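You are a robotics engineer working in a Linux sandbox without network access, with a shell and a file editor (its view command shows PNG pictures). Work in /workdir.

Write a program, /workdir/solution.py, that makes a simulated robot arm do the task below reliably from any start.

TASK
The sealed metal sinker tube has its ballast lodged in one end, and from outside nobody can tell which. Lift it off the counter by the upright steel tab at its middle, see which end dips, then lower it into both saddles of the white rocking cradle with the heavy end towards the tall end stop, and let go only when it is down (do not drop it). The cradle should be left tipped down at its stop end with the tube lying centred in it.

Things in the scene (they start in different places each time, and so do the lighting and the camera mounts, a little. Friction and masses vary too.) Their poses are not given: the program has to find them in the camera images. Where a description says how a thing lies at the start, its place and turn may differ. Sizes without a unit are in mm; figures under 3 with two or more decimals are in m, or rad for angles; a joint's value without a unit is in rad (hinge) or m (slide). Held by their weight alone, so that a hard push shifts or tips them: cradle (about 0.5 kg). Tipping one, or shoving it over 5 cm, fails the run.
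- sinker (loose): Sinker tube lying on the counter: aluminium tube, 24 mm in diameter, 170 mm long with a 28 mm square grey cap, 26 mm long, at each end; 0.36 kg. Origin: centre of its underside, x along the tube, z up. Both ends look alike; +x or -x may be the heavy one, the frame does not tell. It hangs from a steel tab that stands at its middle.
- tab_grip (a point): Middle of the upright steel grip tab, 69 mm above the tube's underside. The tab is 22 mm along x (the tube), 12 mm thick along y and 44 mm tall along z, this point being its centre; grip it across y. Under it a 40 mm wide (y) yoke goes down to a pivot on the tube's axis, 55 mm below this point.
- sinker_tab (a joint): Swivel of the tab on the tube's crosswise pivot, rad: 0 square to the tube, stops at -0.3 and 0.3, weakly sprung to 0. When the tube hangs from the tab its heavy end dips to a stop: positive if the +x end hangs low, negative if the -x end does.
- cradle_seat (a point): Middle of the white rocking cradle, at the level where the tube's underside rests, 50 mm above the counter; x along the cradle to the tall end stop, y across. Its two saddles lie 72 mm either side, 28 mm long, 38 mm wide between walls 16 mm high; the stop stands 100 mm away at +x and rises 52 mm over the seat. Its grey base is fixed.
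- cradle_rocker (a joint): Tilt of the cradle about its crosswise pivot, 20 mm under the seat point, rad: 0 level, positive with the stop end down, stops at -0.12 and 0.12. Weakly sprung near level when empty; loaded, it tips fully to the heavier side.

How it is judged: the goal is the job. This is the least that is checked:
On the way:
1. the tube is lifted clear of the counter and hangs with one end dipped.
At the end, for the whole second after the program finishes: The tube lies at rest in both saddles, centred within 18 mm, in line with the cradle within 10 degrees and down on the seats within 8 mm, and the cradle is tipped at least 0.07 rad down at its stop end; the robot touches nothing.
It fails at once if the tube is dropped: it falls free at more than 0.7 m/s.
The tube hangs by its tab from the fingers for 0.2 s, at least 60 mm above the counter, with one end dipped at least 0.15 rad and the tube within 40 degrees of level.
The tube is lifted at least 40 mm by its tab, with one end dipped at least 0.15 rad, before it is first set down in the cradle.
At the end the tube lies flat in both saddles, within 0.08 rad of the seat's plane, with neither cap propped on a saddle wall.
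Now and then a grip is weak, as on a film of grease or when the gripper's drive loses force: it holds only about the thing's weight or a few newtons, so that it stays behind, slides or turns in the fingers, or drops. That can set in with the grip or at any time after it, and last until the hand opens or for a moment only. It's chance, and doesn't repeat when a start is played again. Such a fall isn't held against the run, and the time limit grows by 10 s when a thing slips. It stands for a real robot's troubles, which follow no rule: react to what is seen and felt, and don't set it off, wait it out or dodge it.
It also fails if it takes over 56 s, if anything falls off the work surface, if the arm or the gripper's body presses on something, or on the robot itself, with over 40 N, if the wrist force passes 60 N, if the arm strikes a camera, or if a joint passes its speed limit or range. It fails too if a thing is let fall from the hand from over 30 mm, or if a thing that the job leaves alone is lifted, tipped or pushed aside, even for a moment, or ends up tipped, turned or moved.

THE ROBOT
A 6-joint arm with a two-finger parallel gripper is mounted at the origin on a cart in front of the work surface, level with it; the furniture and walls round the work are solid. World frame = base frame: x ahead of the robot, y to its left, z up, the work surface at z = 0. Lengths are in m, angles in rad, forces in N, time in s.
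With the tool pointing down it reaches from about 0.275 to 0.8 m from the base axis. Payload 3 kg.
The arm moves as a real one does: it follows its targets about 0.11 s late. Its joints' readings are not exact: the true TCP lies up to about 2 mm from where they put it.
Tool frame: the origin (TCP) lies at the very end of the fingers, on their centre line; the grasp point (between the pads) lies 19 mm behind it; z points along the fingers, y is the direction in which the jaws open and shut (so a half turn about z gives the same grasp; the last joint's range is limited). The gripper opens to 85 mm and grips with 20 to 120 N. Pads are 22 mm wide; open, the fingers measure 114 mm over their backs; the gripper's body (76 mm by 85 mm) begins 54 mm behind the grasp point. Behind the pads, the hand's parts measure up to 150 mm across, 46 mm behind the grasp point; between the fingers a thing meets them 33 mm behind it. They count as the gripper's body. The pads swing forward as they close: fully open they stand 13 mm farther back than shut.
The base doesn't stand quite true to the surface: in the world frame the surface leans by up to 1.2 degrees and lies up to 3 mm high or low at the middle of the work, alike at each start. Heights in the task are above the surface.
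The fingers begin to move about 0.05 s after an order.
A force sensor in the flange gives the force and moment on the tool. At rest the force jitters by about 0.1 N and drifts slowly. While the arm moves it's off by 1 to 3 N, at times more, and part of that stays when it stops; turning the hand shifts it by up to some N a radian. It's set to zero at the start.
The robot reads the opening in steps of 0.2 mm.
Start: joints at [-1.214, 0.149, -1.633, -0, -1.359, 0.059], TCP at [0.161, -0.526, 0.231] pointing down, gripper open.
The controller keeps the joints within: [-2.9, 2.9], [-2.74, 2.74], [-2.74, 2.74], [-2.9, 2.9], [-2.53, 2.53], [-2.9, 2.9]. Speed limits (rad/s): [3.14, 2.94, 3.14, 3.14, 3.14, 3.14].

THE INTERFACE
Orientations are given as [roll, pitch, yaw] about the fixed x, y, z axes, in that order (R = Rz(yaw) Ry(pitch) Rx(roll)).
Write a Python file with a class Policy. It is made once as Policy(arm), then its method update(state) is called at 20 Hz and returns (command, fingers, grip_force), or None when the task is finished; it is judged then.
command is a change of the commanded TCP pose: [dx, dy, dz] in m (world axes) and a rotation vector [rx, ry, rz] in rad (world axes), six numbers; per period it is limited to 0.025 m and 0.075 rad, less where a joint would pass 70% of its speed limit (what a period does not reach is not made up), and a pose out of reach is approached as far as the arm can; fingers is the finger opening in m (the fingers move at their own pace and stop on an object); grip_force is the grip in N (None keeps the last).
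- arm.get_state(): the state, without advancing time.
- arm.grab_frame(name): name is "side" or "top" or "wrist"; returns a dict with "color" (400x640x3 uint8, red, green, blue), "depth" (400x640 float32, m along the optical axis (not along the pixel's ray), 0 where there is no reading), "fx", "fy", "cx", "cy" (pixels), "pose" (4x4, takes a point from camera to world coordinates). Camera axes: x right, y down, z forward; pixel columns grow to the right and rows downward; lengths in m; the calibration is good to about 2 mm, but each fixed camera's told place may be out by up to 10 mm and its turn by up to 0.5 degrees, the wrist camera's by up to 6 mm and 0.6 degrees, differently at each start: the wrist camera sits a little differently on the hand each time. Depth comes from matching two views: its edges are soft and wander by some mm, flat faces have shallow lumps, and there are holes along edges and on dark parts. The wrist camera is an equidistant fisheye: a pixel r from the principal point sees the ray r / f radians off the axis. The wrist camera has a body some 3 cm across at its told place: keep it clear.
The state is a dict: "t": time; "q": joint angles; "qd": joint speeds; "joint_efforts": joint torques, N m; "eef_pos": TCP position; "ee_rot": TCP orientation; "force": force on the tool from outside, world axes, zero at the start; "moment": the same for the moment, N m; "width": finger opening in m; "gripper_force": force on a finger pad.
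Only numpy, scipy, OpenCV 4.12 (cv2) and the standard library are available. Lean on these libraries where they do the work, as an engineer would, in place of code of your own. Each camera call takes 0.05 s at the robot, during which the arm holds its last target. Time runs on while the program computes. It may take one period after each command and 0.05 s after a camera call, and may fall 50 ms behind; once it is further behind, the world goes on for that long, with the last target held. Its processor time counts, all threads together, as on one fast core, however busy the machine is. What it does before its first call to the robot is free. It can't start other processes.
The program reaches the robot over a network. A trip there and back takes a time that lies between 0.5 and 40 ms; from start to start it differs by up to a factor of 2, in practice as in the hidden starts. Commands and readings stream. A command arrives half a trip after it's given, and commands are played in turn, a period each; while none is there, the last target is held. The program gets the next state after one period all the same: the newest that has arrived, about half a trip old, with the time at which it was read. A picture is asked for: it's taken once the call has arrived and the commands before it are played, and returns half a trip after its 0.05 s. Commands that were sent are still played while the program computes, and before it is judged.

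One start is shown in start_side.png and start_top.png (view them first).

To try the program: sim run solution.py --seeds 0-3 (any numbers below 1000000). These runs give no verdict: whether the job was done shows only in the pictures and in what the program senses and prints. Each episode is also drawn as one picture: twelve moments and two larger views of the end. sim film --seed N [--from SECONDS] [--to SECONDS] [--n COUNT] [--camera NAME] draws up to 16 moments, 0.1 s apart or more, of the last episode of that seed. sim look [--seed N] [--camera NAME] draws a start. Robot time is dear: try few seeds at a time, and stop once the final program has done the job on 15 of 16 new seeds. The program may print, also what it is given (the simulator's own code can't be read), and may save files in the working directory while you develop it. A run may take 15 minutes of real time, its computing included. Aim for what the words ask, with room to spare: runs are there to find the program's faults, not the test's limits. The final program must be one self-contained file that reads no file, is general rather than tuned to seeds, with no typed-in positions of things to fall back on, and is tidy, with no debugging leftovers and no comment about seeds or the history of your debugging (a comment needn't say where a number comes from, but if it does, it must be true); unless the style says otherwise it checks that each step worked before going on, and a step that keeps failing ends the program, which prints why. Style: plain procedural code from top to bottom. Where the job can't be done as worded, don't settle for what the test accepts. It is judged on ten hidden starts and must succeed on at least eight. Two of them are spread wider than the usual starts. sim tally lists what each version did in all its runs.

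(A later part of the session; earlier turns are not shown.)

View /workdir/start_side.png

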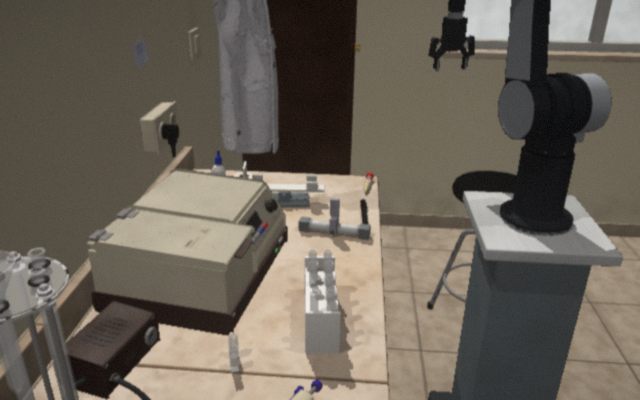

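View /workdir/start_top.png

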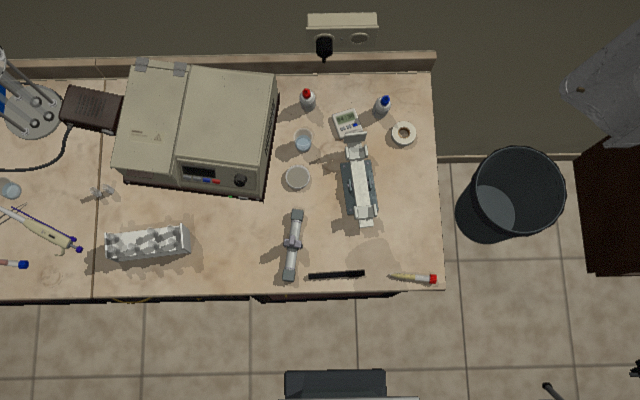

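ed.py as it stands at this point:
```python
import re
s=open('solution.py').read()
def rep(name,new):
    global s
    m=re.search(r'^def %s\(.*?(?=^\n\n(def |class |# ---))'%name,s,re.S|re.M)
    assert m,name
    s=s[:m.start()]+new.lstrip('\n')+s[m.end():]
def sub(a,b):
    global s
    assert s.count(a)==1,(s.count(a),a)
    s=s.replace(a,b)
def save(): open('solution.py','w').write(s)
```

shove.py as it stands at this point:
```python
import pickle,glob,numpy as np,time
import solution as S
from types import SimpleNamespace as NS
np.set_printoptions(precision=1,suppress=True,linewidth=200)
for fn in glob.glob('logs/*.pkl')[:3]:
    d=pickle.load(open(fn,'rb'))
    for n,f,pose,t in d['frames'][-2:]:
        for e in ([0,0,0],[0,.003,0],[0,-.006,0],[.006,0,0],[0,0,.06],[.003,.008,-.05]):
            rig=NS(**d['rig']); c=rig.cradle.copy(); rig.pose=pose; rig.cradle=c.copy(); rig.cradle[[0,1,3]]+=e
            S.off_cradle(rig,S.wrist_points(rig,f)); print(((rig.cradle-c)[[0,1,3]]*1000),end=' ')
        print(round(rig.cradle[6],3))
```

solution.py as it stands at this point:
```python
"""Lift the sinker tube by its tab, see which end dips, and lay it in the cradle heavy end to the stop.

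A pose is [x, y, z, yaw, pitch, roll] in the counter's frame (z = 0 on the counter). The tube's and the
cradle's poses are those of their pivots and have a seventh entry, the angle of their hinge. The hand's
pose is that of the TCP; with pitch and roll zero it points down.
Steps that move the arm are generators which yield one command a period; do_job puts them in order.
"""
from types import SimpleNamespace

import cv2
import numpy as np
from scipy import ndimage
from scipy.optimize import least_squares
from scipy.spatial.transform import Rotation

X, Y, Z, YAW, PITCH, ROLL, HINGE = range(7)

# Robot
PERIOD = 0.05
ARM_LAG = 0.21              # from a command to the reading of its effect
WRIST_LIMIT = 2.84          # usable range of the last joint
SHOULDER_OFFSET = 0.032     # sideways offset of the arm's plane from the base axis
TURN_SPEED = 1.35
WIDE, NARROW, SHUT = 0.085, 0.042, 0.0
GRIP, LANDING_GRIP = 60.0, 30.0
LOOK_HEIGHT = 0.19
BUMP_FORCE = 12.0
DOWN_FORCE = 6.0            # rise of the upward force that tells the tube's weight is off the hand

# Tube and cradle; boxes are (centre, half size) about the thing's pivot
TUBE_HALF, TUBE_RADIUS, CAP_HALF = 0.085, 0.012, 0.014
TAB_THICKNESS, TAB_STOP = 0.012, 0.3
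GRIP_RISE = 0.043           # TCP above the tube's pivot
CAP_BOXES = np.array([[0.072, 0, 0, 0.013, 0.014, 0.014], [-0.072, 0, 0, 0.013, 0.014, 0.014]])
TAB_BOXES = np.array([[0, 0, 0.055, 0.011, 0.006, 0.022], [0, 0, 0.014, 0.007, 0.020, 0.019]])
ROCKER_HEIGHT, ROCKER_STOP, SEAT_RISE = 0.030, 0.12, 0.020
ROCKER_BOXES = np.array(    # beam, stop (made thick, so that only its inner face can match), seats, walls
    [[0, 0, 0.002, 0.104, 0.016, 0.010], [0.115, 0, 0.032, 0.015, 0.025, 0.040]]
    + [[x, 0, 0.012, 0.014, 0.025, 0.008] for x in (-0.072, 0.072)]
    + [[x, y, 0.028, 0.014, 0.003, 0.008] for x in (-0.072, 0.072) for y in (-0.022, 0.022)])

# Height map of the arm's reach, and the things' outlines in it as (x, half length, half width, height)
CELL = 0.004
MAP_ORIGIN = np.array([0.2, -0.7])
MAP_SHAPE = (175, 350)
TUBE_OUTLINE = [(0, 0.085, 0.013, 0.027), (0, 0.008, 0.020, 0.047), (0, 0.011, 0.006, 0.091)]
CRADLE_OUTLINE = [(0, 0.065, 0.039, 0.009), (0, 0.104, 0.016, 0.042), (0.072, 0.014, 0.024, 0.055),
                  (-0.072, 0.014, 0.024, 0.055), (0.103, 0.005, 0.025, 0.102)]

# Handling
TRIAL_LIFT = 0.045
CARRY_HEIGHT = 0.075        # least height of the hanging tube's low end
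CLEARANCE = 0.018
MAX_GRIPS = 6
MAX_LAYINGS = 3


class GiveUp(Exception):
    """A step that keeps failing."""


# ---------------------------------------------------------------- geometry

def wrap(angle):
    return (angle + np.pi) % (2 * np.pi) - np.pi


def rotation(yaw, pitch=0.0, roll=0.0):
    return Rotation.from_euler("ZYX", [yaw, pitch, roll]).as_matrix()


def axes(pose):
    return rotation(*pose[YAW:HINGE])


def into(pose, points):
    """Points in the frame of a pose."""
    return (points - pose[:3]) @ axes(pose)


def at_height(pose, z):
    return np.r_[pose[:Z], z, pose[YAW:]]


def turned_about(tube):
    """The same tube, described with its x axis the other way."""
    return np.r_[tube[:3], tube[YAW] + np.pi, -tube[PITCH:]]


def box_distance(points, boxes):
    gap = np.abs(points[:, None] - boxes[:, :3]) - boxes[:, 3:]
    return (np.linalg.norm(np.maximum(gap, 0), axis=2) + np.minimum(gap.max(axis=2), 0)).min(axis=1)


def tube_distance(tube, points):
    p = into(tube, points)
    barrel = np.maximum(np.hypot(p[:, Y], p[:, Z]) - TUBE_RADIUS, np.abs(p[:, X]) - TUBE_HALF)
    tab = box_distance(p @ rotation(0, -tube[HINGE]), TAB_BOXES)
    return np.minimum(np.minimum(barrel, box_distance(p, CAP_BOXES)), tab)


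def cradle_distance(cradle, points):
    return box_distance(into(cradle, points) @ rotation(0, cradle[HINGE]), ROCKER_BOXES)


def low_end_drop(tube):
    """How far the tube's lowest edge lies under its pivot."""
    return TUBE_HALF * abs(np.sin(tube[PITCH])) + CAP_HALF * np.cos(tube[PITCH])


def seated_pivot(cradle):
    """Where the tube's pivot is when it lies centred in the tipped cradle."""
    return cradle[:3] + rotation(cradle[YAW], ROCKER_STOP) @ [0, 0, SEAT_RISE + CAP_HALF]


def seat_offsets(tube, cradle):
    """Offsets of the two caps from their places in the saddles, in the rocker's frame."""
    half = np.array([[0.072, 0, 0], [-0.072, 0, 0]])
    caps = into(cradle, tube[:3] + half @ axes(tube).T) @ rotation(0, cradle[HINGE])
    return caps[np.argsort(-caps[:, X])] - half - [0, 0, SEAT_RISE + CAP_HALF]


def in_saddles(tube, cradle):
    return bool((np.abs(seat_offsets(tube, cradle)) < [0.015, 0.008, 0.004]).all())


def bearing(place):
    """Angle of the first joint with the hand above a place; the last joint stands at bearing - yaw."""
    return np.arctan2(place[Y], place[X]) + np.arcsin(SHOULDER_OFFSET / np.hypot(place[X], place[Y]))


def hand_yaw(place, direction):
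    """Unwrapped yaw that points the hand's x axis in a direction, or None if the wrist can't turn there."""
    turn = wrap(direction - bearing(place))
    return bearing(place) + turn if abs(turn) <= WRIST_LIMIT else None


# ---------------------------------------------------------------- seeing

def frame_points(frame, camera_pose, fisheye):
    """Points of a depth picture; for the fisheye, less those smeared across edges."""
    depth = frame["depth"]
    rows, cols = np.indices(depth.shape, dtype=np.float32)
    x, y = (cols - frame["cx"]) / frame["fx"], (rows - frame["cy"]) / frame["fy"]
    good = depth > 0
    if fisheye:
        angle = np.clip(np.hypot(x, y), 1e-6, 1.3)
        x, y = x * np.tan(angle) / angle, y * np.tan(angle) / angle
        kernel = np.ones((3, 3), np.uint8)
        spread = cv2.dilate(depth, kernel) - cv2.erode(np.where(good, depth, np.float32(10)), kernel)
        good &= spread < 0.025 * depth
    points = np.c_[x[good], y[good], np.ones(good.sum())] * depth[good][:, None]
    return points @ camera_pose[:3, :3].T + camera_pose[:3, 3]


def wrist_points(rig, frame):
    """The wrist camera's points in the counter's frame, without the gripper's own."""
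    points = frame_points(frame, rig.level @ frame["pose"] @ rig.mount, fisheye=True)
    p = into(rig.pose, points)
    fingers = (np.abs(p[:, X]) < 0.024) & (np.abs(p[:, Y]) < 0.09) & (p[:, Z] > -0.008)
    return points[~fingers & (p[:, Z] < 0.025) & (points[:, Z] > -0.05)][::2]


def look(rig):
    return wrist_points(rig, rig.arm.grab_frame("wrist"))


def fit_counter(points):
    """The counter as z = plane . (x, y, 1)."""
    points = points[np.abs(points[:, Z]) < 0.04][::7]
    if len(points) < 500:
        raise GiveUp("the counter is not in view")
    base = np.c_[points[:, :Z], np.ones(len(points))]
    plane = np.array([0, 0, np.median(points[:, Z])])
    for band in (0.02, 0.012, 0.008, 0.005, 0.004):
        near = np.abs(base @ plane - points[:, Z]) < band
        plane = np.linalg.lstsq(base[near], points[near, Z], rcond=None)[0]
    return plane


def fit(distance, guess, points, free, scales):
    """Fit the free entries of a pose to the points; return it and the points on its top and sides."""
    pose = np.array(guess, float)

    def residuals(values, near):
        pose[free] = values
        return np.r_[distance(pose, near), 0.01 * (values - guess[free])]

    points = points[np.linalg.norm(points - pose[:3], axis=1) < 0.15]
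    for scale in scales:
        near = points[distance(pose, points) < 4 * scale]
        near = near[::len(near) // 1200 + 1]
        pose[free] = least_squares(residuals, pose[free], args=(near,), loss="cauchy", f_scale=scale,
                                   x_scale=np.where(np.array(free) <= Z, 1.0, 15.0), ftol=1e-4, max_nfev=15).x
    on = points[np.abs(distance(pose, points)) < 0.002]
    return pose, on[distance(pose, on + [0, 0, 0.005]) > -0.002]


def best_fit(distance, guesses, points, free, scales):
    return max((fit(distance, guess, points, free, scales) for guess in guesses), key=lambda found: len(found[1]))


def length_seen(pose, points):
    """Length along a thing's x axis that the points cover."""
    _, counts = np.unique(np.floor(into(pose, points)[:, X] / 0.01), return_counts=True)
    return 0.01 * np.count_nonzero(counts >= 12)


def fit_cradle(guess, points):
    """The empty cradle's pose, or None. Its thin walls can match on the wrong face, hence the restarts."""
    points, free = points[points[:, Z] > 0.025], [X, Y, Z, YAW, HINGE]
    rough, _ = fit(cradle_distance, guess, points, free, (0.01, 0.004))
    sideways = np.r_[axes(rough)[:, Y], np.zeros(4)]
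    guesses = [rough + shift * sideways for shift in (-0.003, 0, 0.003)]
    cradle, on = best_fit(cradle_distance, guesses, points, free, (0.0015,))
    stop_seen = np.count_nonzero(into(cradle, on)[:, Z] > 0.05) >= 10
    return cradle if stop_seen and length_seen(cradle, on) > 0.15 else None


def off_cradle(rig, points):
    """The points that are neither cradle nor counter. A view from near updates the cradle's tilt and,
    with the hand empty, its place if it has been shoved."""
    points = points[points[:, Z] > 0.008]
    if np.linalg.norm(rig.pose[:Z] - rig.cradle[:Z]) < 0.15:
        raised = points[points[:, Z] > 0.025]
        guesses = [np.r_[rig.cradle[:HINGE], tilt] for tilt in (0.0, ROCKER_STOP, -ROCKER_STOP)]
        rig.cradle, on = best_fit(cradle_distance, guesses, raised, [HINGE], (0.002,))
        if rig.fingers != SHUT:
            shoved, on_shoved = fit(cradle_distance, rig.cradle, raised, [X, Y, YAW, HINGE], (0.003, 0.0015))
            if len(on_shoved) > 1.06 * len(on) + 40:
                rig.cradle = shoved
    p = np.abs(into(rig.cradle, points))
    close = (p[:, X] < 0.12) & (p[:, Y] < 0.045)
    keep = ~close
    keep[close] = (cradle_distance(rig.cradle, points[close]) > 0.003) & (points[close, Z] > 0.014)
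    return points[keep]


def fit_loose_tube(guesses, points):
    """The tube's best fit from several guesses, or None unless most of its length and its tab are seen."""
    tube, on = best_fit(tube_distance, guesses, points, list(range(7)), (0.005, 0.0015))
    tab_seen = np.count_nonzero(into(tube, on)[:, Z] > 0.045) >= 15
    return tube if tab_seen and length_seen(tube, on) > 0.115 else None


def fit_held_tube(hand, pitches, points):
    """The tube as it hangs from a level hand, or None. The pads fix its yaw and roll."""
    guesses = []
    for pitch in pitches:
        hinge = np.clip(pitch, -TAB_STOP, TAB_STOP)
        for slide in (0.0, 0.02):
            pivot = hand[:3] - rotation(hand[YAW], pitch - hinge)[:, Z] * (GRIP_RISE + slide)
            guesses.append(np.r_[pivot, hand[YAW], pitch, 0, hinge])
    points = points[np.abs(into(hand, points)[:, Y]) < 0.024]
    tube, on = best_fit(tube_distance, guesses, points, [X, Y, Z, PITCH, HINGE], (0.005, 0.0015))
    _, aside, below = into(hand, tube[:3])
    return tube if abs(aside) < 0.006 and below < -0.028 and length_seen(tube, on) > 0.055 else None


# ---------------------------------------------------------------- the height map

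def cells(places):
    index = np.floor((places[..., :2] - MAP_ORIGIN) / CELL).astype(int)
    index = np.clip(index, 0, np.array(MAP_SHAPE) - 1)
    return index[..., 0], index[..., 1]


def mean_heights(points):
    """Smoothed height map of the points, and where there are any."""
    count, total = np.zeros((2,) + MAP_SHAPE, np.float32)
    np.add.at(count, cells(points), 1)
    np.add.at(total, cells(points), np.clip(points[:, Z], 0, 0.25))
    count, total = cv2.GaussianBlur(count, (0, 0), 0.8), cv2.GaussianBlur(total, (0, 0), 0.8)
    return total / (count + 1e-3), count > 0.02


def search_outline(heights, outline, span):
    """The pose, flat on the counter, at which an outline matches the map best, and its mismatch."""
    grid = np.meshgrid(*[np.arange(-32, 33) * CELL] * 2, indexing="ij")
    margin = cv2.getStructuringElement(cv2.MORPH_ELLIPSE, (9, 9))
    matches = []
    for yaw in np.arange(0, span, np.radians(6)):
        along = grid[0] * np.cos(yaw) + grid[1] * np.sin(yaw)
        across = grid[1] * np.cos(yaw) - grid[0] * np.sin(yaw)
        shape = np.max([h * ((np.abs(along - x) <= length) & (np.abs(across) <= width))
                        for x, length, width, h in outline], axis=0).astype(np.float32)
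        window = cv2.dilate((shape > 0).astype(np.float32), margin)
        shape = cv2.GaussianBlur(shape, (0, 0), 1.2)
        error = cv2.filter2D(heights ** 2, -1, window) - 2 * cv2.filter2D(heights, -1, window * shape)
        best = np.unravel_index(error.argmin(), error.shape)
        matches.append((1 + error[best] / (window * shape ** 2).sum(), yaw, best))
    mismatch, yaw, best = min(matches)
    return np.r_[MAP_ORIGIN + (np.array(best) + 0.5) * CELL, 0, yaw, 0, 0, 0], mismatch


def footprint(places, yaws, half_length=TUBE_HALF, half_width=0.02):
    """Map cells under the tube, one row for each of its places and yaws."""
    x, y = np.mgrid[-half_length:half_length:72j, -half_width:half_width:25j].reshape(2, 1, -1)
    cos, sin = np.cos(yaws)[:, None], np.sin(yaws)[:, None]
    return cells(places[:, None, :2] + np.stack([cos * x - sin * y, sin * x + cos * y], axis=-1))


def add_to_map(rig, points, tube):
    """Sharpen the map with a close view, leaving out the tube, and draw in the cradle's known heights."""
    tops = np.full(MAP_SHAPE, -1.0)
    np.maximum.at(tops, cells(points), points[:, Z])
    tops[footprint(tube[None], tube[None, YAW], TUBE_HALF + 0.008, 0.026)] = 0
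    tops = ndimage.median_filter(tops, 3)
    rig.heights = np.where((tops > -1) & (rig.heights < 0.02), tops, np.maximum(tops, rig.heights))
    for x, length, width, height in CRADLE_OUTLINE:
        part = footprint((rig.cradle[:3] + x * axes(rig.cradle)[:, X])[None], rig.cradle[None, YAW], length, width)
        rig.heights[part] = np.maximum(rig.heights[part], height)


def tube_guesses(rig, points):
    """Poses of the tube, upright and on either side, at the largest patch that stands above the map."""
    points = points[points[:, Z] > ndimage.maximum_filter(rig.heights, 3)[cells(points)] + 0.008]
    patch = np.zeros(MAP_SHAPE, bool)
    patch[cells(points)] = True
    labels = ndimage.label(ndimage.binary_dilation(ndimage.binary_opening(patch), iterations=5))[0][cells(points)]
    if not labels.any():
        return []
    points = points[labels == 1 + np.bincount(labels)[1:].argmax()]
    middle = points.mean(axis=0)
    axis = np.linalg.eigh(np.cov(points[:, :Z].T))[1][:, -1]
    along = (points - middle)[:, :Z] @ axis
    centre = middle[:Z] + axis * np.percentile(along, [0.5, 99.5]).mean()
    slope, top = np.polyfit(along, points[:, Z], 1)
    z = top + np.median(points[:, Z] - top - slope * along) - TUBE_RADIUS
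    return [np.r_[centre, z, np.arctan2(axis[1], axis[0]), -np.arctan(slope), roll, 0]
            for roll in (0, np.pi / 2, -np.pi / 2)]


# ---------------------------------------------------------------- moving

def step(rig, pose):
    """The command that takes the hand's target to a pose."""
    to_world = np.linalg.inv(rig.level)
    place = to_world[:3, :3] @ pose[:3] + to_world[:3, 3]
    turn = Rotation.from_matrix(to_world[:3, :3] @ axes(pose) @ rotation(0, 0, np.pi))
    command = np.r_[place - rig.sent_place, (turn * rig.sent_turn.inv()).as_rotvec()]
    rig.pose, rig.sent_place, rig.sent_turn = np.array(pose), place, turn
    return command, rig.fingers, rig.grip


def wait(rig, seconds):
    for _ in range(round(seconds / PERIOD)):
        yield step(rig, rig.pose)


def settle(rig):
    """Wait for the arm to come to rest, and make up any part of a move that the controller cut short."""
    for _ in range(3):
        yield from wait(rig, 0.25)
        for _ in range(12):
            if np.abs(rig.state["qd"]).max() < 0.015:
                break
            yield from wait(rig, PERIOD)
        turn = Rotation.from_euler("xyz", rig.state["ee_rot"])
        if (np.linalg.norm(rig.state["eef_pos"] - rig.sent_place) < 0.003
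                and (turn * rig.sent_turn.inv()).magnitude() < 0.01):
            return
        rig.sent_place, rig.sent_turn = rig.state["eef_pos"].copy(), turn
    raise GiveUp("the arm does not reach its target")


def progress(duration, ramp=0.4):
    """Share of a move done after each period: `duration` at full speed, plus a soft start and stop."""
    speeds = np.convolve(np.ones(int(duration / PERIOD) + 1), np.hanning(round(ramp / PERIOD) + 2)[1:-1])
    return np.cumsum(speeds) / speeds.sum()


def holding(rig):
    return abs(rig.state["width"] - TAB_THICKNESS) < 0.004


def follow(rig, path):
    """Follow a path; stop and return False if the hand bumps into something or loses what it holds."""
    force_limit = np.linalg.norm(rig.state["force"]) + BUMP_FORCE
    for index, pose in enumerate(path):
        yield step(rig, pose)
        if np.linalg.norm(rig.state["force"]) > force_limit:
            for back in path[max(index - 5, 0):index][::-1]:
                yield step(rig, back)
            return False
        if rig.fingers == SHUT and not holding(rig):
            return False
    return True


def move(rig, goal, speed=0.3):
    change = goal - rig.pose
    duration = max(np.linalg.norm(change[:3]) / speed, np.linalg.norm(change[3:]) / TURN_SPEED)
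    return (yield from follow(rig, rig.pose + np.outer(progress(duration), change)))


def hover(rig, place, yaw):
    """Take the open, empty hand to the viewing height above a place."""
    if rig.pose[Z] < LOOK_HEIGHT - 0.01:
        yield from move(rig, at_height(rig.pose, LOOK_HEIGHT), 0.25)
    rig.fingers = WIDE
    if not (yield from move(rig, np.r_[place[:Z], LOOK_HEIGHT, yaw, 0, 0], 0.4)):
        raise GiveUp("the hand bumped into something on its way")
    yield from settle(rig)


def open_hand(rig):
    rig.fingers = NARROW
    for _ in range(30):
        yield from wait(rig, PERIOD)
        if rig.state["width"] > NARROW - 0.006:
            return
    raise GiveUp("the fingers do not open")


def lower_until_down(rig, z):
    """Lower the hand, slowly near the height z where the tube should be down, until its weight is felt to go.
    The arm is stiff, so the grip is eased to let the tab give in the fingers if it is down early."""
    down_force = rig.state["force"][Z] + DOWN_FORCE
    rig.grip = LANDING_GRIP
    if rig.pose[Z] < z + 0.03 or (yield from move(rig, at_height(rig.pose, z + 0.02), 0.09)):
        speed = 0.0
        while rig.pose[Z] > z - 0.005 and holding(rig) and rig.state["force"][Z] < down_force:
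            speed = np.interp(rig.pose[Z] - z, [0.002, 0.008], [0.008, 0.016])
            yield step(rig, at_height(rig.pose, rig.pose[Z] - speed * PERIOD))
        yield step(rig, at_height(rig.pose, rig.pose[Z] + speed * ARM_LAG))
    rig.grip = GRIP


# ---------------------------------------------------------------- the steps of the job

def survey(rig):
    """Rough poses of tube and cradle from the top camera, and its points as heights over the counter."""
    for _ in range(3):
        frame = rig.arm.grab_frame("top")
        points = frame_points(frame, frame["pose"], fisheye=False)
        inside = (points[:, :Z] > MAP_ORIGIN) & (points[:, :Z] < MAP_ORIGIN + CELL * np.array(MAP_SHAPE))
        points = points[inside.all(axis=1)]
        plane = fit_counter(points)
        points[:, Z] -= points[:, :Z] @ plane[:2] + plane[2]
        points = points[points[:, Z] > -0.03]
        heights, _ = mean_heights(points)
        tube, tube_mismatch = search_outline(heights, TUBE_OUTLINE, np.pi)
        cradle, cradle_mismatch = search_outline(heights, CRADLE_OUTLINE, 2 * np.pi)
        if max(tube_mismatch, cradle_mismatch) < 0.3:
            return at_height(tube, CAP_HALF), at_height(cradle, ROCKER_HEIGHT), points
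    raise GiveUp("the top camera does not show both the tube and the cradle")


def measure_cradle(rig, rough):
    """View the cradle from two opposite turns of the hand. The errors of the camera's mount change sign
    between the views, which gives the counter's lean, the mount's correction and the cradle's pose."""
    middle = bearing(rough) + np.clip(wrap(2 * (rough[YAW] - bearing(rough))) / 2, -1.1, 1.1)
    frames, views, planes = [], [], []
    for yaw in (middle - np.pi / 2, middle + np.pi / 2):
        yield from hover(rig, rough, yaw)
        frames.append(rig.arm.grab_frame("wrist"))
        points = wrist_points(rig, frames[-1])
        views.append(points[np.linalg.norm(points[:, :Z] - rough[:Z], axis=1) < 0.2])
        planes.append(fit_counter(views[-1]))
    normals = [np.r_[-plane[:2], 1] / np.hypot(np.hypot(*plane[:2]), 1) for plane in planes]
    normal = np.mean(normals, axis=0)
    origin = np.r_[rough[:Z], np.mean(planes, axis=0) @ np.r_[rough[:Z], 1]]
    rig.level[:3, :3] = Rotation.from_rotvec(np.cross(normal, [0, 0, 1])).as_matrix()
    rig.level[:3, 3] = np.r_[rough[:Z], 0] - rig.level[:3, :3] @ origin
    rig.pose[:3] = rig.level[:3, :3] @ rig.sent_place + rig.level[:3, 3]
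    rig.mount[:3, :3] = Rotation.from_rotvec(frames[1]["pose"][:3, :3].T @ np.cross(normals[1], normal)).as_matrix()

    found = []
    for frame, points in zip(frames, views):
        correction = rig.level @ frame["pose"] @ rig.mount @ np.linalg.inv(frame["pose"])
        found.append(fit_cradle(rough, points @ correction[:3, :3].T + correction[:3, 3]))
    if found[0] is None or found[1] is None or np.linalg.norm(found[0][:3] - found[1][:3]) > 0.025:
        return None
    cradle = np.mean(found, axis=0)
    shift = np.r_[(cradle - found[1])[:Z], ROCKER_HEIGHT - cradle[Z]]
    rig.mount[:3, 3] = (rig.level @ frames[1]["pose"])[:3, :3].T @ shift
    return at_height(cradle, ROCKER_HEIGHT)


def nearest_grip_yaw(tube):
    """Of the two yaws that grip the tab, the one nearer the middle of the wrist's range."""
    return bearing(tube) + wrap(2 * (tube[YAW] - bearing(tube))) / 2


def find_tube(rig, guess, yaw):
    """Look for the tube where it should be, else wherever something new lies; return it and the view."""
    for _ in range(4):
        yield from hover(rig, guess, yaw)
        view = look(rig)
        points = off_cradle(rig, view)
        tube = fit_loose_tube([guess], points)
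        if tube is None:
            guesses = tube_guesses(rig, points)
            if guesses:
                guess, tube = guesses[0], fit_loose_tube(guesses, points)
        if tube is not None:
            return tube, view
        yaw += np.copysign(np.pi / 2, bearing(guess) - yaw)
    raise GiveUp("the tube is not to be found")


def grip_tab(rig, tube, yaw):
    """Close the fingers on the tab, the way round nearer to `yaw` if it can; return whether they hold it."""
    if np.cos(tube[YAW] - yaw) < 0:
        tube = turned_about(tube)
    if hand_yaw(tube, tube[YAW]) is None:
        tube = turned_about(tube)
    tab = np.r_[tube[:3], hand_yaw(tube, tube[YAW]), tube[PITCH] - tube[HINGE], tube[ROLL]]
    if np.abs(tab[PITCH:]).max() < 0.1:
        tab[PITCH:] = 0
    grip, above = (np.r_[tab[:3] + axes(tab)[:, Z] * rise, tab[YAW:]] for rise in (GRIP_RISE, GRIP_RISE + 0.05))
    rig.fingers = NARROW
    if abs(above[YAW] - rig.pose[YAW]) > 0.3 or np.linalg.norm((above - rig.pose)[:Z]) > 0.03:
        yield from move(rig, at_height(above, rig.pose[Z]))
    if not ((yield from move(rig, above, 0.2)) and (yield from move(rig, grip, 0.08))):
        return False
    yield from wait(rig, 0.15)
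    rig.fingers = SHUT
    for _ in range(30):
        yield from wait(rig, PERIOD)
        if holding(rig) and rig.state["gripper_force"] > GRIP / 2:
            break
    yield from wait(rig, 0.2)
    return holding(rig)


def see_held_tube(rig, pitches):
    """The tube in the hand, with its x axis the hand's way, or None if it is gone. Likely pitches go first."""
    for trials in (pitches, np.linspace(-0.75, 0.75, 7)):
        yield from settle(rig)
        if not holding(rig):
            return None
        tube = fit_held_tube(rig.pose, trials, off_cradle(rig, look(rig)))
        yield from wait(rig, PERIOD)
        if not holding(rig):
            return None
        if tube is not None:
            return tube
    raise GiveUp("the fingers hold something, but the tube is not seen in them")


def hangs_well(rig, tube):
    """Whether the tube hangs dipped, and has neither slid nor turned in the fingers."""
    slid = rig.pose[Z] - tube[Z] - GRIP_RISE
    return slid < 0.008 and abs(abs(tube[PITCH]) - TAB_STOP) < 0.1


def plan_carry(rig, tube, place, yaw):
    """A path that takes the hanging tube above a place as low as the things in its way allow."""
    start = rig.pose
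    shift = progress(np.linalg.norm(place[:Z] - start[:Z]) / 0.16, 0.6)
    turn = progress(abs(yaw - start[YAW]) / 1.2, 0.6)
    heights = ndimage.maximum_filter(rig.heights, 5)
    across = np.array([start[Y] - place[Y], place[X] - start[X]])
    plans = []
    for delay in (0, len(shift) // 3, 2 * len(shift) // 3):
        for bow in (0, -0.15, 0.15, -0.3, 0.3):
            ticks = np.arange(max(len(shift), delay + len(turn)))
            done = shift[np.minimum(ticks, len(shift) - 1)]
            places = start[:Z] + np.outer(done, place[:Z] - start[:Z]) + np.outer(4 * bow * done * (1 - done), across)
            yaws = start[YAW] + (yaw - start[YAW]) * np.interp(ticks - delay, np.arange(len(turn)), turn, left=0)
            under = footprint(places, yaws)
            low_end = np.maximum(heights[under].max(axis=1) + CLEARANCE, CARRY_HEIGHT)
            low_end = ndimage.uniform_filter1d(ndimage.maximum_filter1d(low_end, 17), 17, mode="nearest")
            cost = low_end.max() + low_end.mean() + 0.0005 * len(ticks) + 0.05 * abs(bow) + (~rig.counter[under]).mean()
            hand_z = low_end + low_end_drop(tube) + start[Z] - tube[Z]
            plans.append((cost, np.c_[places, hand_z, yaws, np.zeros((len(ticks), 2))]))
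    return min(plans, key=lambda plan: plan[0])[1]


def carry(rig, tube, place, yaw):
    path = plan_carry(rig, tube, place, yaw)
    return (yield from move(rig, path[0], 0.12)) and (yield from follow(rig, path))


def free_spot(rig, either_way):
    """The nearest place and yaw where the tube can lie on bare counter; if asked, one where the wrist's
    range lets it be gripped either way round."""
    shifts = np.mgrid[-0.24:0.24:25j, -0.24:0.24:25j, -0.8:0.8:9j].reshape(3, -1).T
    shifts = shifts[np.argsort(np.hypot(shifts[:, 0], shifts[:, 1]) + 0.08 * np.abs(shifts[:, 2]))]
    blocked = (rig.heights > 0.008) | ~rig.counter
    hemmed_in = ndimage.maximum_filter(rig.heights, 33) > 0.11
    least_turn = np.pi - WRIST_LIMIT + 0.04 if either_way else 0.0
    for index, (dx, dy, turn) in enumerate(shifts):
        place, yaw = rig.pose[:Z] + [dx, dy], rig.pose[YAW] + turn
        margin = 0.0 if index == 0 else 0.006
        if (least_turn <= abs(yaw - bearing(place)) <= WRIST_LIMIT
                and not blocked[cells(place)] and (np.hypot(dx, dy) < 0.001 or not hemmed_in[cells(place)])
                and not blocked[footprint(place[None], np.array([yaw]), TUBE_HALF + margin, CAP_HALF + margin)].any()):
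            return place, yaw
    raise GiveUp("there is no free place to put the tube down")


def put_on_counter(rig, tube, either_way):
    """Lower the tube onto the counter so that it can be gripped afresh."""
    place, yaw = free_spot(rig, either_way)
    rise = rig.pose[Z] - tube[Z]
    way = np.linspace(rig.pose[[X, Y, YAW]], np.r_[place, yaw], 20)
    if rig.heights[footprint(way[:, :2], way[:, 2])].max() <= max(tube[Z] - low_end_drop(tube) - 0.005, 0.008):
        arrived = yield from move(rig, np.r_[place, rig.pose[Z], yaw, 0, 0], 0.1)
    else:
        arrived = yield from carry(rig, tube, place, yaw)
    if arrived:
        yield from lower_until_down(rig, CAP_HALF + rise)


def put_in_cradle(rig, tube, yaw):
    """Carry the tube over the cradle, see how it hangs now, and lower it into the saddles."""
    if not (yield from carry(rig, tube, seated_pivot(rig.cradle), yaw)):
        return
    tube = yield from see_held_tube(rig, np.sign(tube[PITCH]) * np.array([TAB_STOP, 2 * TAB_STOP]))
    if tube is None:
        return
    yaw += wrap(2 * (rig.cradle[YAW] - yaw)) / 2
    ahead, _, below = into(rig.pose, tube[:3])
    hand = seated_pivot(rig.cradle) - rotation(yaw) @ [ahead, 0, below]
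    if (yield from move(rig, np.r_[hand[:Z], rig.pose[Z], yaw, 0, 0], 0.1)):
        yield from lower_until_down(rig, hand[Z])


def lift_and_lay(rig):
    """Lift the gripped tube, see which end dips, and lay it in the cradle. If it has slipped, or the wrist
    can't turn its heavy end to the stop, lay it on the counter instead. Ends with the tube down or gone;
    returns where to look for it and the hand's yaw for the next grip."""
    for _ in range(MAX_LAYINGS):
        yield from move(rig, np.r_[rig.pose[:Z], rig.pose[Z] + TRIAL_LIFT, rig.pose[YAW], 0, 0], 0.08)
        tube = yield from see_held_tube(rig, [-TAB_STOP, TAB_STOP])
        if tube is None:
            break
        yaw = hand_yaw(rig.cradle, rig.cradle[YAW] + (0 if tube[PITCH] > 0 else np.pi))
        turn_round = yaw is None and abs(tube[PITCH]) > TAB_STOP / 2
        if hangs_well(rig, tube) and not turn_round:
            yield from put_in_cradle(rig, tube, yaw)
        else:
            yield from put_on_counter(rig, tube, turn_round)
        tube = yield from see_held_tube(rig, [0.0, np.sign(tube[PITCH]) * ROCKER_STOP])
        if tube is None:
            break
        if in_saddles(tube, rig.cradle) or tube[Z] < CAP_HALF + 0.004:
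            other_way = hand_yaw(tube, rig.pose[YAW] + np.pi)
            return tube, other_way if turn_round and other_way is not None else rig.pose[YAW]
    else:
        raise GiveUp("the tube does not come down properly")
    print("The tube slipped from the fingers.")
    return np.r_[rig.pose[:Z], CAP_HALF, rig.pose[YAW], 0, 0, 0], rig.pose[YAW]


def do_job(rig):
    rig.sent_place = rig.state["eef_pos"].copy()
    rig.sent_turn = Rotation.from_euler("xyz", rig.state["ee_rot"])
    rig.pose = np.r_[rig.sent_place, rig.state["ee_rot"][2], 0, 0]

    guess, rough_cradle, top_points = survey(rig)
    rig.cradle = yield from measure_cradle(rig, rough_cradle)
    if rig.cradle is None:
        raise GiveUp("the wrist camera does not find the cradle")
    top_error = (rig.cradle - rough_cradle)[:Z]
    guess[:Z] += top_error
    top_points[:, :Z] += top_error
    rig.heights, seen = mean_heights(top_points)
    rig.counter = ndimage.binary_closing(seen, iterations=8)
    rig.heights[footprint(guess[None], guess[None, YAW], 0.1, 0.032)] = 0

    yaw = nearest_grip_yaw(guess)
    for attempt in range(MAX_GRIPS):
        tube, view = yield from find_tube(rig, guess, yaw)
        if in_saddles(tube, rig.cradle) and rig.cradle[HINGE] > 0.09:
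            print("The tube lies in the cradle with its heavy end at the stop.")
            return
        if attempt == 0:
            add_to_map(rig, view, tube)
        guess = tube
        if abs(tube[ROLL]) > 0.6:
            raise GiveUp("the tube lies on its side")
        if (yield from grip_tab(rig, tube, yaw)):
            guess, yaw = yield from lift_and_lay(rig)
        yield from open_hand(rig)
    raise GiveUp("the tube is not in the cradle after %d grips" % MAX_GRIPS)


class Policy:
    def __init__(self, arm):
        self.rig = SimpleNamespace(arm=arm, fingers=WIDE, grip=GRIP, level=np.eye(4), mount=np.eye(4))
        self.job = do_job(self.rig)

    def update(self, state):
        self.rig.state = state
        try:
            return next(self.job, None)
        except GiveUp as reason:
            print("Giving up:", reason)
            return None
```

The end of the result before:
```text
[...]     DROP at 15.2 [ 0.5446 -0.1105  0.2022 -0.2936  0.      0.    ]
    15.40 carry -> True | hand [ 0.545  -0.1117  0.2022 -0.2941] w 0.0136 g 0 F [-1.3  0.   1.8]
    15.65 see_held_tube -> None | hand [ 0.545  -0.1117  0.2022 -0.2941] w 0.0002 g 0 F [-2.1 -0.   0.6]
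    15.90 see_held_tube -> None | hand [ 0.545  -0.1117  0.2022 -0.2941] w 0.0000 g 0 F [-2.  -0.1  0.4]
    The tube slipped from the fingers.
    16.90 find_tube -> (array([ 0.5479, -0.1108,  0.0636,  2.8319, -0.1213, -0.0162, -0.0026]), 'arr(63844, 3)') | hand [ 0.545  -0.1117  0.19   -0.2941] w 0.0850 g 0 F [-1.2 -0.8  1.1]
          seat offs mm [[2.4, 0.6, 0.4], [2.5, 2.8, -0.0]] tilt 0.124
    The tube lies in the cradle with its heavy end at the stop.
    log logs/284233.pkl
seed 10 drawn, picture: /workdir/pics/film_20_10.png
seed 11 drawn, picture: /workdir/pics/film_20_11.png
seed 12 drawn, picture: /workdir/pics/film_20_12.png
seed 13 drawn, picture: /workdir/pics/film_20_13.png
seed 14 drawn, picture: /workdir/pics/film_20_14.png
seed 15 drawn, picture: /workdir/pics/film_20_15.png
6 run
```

```bash
cd /workdir; python3 - <<'E'
import ed
from ed import rep,sub
rep('lower_until_down','''
def lower_until_down(rig, goal):
    """Lower the hand to about the pose where the tube should be down, until its weight is felt to go.
    The arm is stiff, so the grip is eased to let the tab give in the fingers if it is down early."""
    down_force = rig.state["force"][Z] + DOWN_FORCE
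    rig.grip = LANDING_GRIP
    if (yield from move(rig, at_height(goal, min(goal[Z] + 0.02, rig.pose[Z])), 0.09)):
        speed = 0.0
        while rig.pose[Z] > goal[Z] - 0.005 and holding(rig) and rig.state["force"][Z] < down_force:
            speed = np.interp(rig.pose[Z] - goal[Z], [0.002, 0.008], [0.008, 0.016])
            yield step(rig, at_height(rig.pose, rig.pose[Z] - speed * PERIOD))
        yield step(rig, at_height(rig.pose, rig.pose[Z] + speed * ARM_LAG))
    rig.grip = GRIP
''')
sub("lower_until_down(rig, CAP_HALF + rise)","lower_until_down(rig, at_height(rig.pose, CAP_HALF + rise))")
sub('''    hand = seated_pivot(rig.cradle) - rotation(yaw) @ [ahead, 0, below]
    if (yield from move(rig, np.r_[hand[:Z], rig.pose[Z], yaw, 0, 0], 0.1)):
        yield from lower_until_down(rig, hand[Z])
''','''    goal = np.r_[seated_pivot(rig.cradle) - rotation(yaw) @ [ahead, 0, below], yaw, 0, 0]
    # A tube that has turned in the fingers reaches less far: start nearer the stop to meet the saddle.
    above = at_height(goal, rig.pose[Z])
    above[:3] += axes(rig.cradle)[:, X] * np.interp(abs(tube[PITCH]), [0.4, 0.7], [0.0, 0.012])
    if (yield from move(rig, above, 0.1)):
        yield from lower_until_down(rig, goal)
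''')
sub('''        yield from move(rig, np.r_[rig.pose[:Z], rig.pose[Z] + TRIAL_LIFT, rig.pose[YAW], 0, 0], 0.08)
        tube = yield from see_held_tube(rig, [-TAB_STOP, TAB_STOP])
''','''        if not (yield from lift(rig)) and holding(rig):
            continue
        tube = yield from see_held_tube(rig, TAB_STOP * np.array([-2, -1, 1, 2]))
''')
sub('''def hangs_well(''','''def lift(rig):
    """Raise the tube until it can hang free of what it lay on, then level the hand."""
    under = rig.heights[footprint(rig.pose[None], rig.pose[None, YAW], TUBE_HALF - 0.005, CAP_HALF)].max()
    z = max(rig.pose[Z], under + CAP_HALF + GRIP_RISE) + TRIAL_LIFT
    if not (yield from move(rig, at_height(rig.pose, z), 0.08)):
        return False
    return not rig.pose[PITCH:].any() or (yield from move(rig, np.r_[rig.pose[:PITCH], 0, 0]))


def hangs_well(''')
sub("abs(abs(tube[PITCH]) - TAB_STOP) < 0.1","0.18 < abs(tube[PITCH]) < 0.45")
sub("max() < 0.1:","max() < 0.06:")
sub("CLEARANCE = 0.018","CLEARANCE = 0.026")
sub('''                guess, tube = guesses[0], fit_loose_tube(guesses, points)
''','''                seated = np.r_[seated_pivot(rig.cradle), rig.cradle[YAW], rig.cradle[HINGE], 0, 0]
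                guess, tube = guesses[0], fit_loose_tube(guesses + [seated], points)
''')
sub("        yield from settle(rig)\n        if not holding(rig):\n            return None\n        tube = fit_held","        yield from settle(rig)\n        if not holding(rig):\n            return None\n        tube = fit_held")
sub('''        for slide in (0.0, 0.02):
            pivot = hand[:3] - rotation(hand[YAW], pitch - hinge)[:, Z] * (GRIP_RISE + slide)
''','''        for slide in (0.0, 0.02):
            pivot = hand[:3] + [0, 0, PAD_RISE] - rotation(hand[YAW], pitch - hinge)[:, Z] * (PAD_RISE + GRIP_RISE + slide)
''')
sub("WIDE, NARROW","PAD_RISE = 0.019            # middle of the pads above the TCP\nWIDE, NARROW")
ed.save()
E
cat > synth.py <<'E'
import pickle,glob,numpy as np,time
import solution as S
from types import SimpleNamespace as NS
np.set_printoptions(precision=2,suppress=True,linewidth=200)
bad=0;n=0;T=0
for fn in sorted(glob.glob('logs/*.pkl'))[:8]:
    d=pickle.load(open(fn,'rb')); rig=NS(**d['rig']); rig.fingers=0
    _,f,pose,t=d['frames'][4]; rig.pose=pose
    P=S.off_cradle(rig,S.wrist_points(rig,f)); a=S.fit_held_tube(pose,[-.3,.3],P)
    if abs(a[4])<.2: continue
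    on=P[S.tube_distance(a,P)<.008]; sg=np.sign(a[4])
    for turn in (-.25,0,.15,.3,.42):
        for sl in (0,.012,.028):
            g=pose[:3]+[0,0,.019-sl*.5]; R=S.rotation(pose[3],sg*turn)@S.rotation(pose[3]).T
            Q=(on-[0,0,sl]-g)@R.T+g; piv=R@(a[:3]-[0,0,sl]-g)+g; Q=Q[Q[:,2]<pose[2]+.025]
            t0=time.time();b=S.fit_held_tube(pose,.3*np.array([-2,-1,1,2]),Q);T+=time.time()-t0;n+=1
            if b is None or np.linalg.norm(b[:3]-piv)>.003 or abs(b[4]-a[4]-sg*turn)>.03: bad+=1; print(fn,sg,turn,sl,None if b is None else ((b[:3]-piv)*1000,b[4]))
print(bad,n,T/n)
E
OMP_NUM_THREADS=1 python3 synth.py
mkdir -p tops; cat > top.py <<'E'
import pickle
class Policy:
    def __init__(s,arm): s.arm=arm
    def update(s,st):
        f=s.arm.grab_frame('top'); pickle.dump(f,open('tops/%d.pkl'%(f['pose'][0,3]*1e7),'wb'))
E
sim run top.py --seeds 100-129 | tail -1
cat > tops.py <<'E'
import pickle,glob,numpy as np,cv2
import solution as S
from types import SimpleNamespace as NS
o=S.search_outline
def so(H,ol,span):
    p,m=o(H,ol,span); H2=H.copy(); H2[S.footprint(p[None],p[None,3],.11,.04)]=0; print(p[[0,1,3]].round(2),'%.2f next %.2f'%(m,o(H2,ol,span)[1]),end='   '); return p,m
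S.search_outline=so
for fn in sorted(glob.glob('tops/*')):
    f=pickle.load(open(fn,'rb')); S.survey(NS(arm=NS(grab_frame=lambda n:f))); print()
E
python3 tops.py
```

```text
logs/278351.pkl -1.0 -0.25 0 (array([-0.03, -0.06, -0.04]), np.float64(-6.337743318698759))
1 120 0.6230315188566844
30 run
[0.51 0.17 0.52] 0.23 next 0.38   [ 0.67 -0.08  5.97] 0.15 next 0.41   
[ 0.49 -0.01  0.94] 0.09 next 0.32   [ 0.61 -0.13  6.07] 0.15 next 0.42   
[0.43 0.13 1.36] 0.06 next 0.39   [ 0.52 -0.09  0.  ] 0.12 next 0.40   
[0.5  0.17 1.68] 0.12 next 0.38   [ 0.49 -0.18  6.18] 0.12 next 0.45   
[0.6  0.15 2.51] 0.10 next 0.35   [ 0.64 -0.05  0.21] 0.24 next 0.39   
[0.55 0.07 1.68] 0.09 next 0.36   [ 0.67 -0.13  0.52] 0.16 next 0.40   
[0.47 0.21 1.15] 0.06 next 0.35   [ 0.55 -0.01  5.86] 0.11 next 0.46   
[0.55 0.17 1.99] 0.09 next 0.37   [0.52 0.01 6.07] 0.14 next 0.46   
[0.47 0.22 2.3 ] 0.05 next 0.33   [ 0.65 -0.13  6.07] 0.18 next 0.47   
[0.52 0.13 2.93] 0.06 next 0.35   [ 0.63 -0.03  0.1 ] 0.16 next 0.44   
[0.55 0.14 1.68] 0.09 next 0.41   [ 0.6  -0.09  0.1 ] 0.12 next 0.35   
[0.46 0.19 1.36] 0.07 next 0.33   [0.5  0.01 5.97] 0.08 next 0.49   
[0.51 0.13 0.31] 0.07 next 0.38   [0.53 0.01 6.18] 0.11 next 0.41   
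[0.45 0.17 1.78] 0.11 next 0.32   [ 0.61 -0.15  0.42] 0.10 next 0.48   
[0.47 0.27 0.42] 0.05 next 0.32   [0.47 0.01 0.42] 0.12 next 0.43   
[0.53 0.14 2.93] 0.07 next 0.32   [ 0.58 -0.08  0.21] 0.15 next 0.42   
[0.53 0.27 0.  ] 0.22 next 0.41   [ 0.57 -0.06  0.1 ] 0.08 next 0.51   
[0.43 0.13 1.57] 0.07 next 0.35   [ 0.61 -0.08  0.  ] 0.12 next 0.45   
[0.53 0.14 2.62] 0.04 next 0.34   [ 0.54 -0.11  0.52] 0.10 next 0.44   
[0.5  0.19 0.63] 0.06 next 0.37   [ 0.53 -0.15  6.18] 0.11 next 0.36   
[0.48 0.3  2.2 ] 0.06 next 0.39   [ 0.58 -0.15  6.18] 0.15 next 0.41   
[0.54 0.05 1.47] 0.06 next 0.35   [ 0.56 -0.16  0.52] 0.10 next 0.48   
[0.51 0.25 0.52] 0.06 next 0.33   [ 0.52 -0.04  5.97] 0.10 next 0.49   
[0.5  0.13 0.  ] 0.06 next 0.30   [ 0.64 -0.11  6.07] 0.10 next 0.43   
[0.47 0.2  1.15] 0.08 next 0.33   [ 0.62 -0.09  6.07] 0.19 next 0.44   
[0.53 0.25 1.15] 0.06 next 0.28   [0.53 0.05 0.  ] 0.10 next 0.44   
[0.51 0.22 1.57] 0.07 next 0.39   [ 0.65 -0.07  5.97] 0.17 next 0.41   
[0.54 0.11 1.47] 0.04 next 0.37   [ 0.6  -0.08  0.63] 0.11 next 0.38   
[0.49 0.17 2.93] 0.05 next 0.34   [ 0.66 -0.16  5.97] 0.10 next 0.43   
[0.56 0.1  0.  ] 0.06 next 0.31   [ 0.7  -0.16  5.76] 0.16 next 0.49
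```

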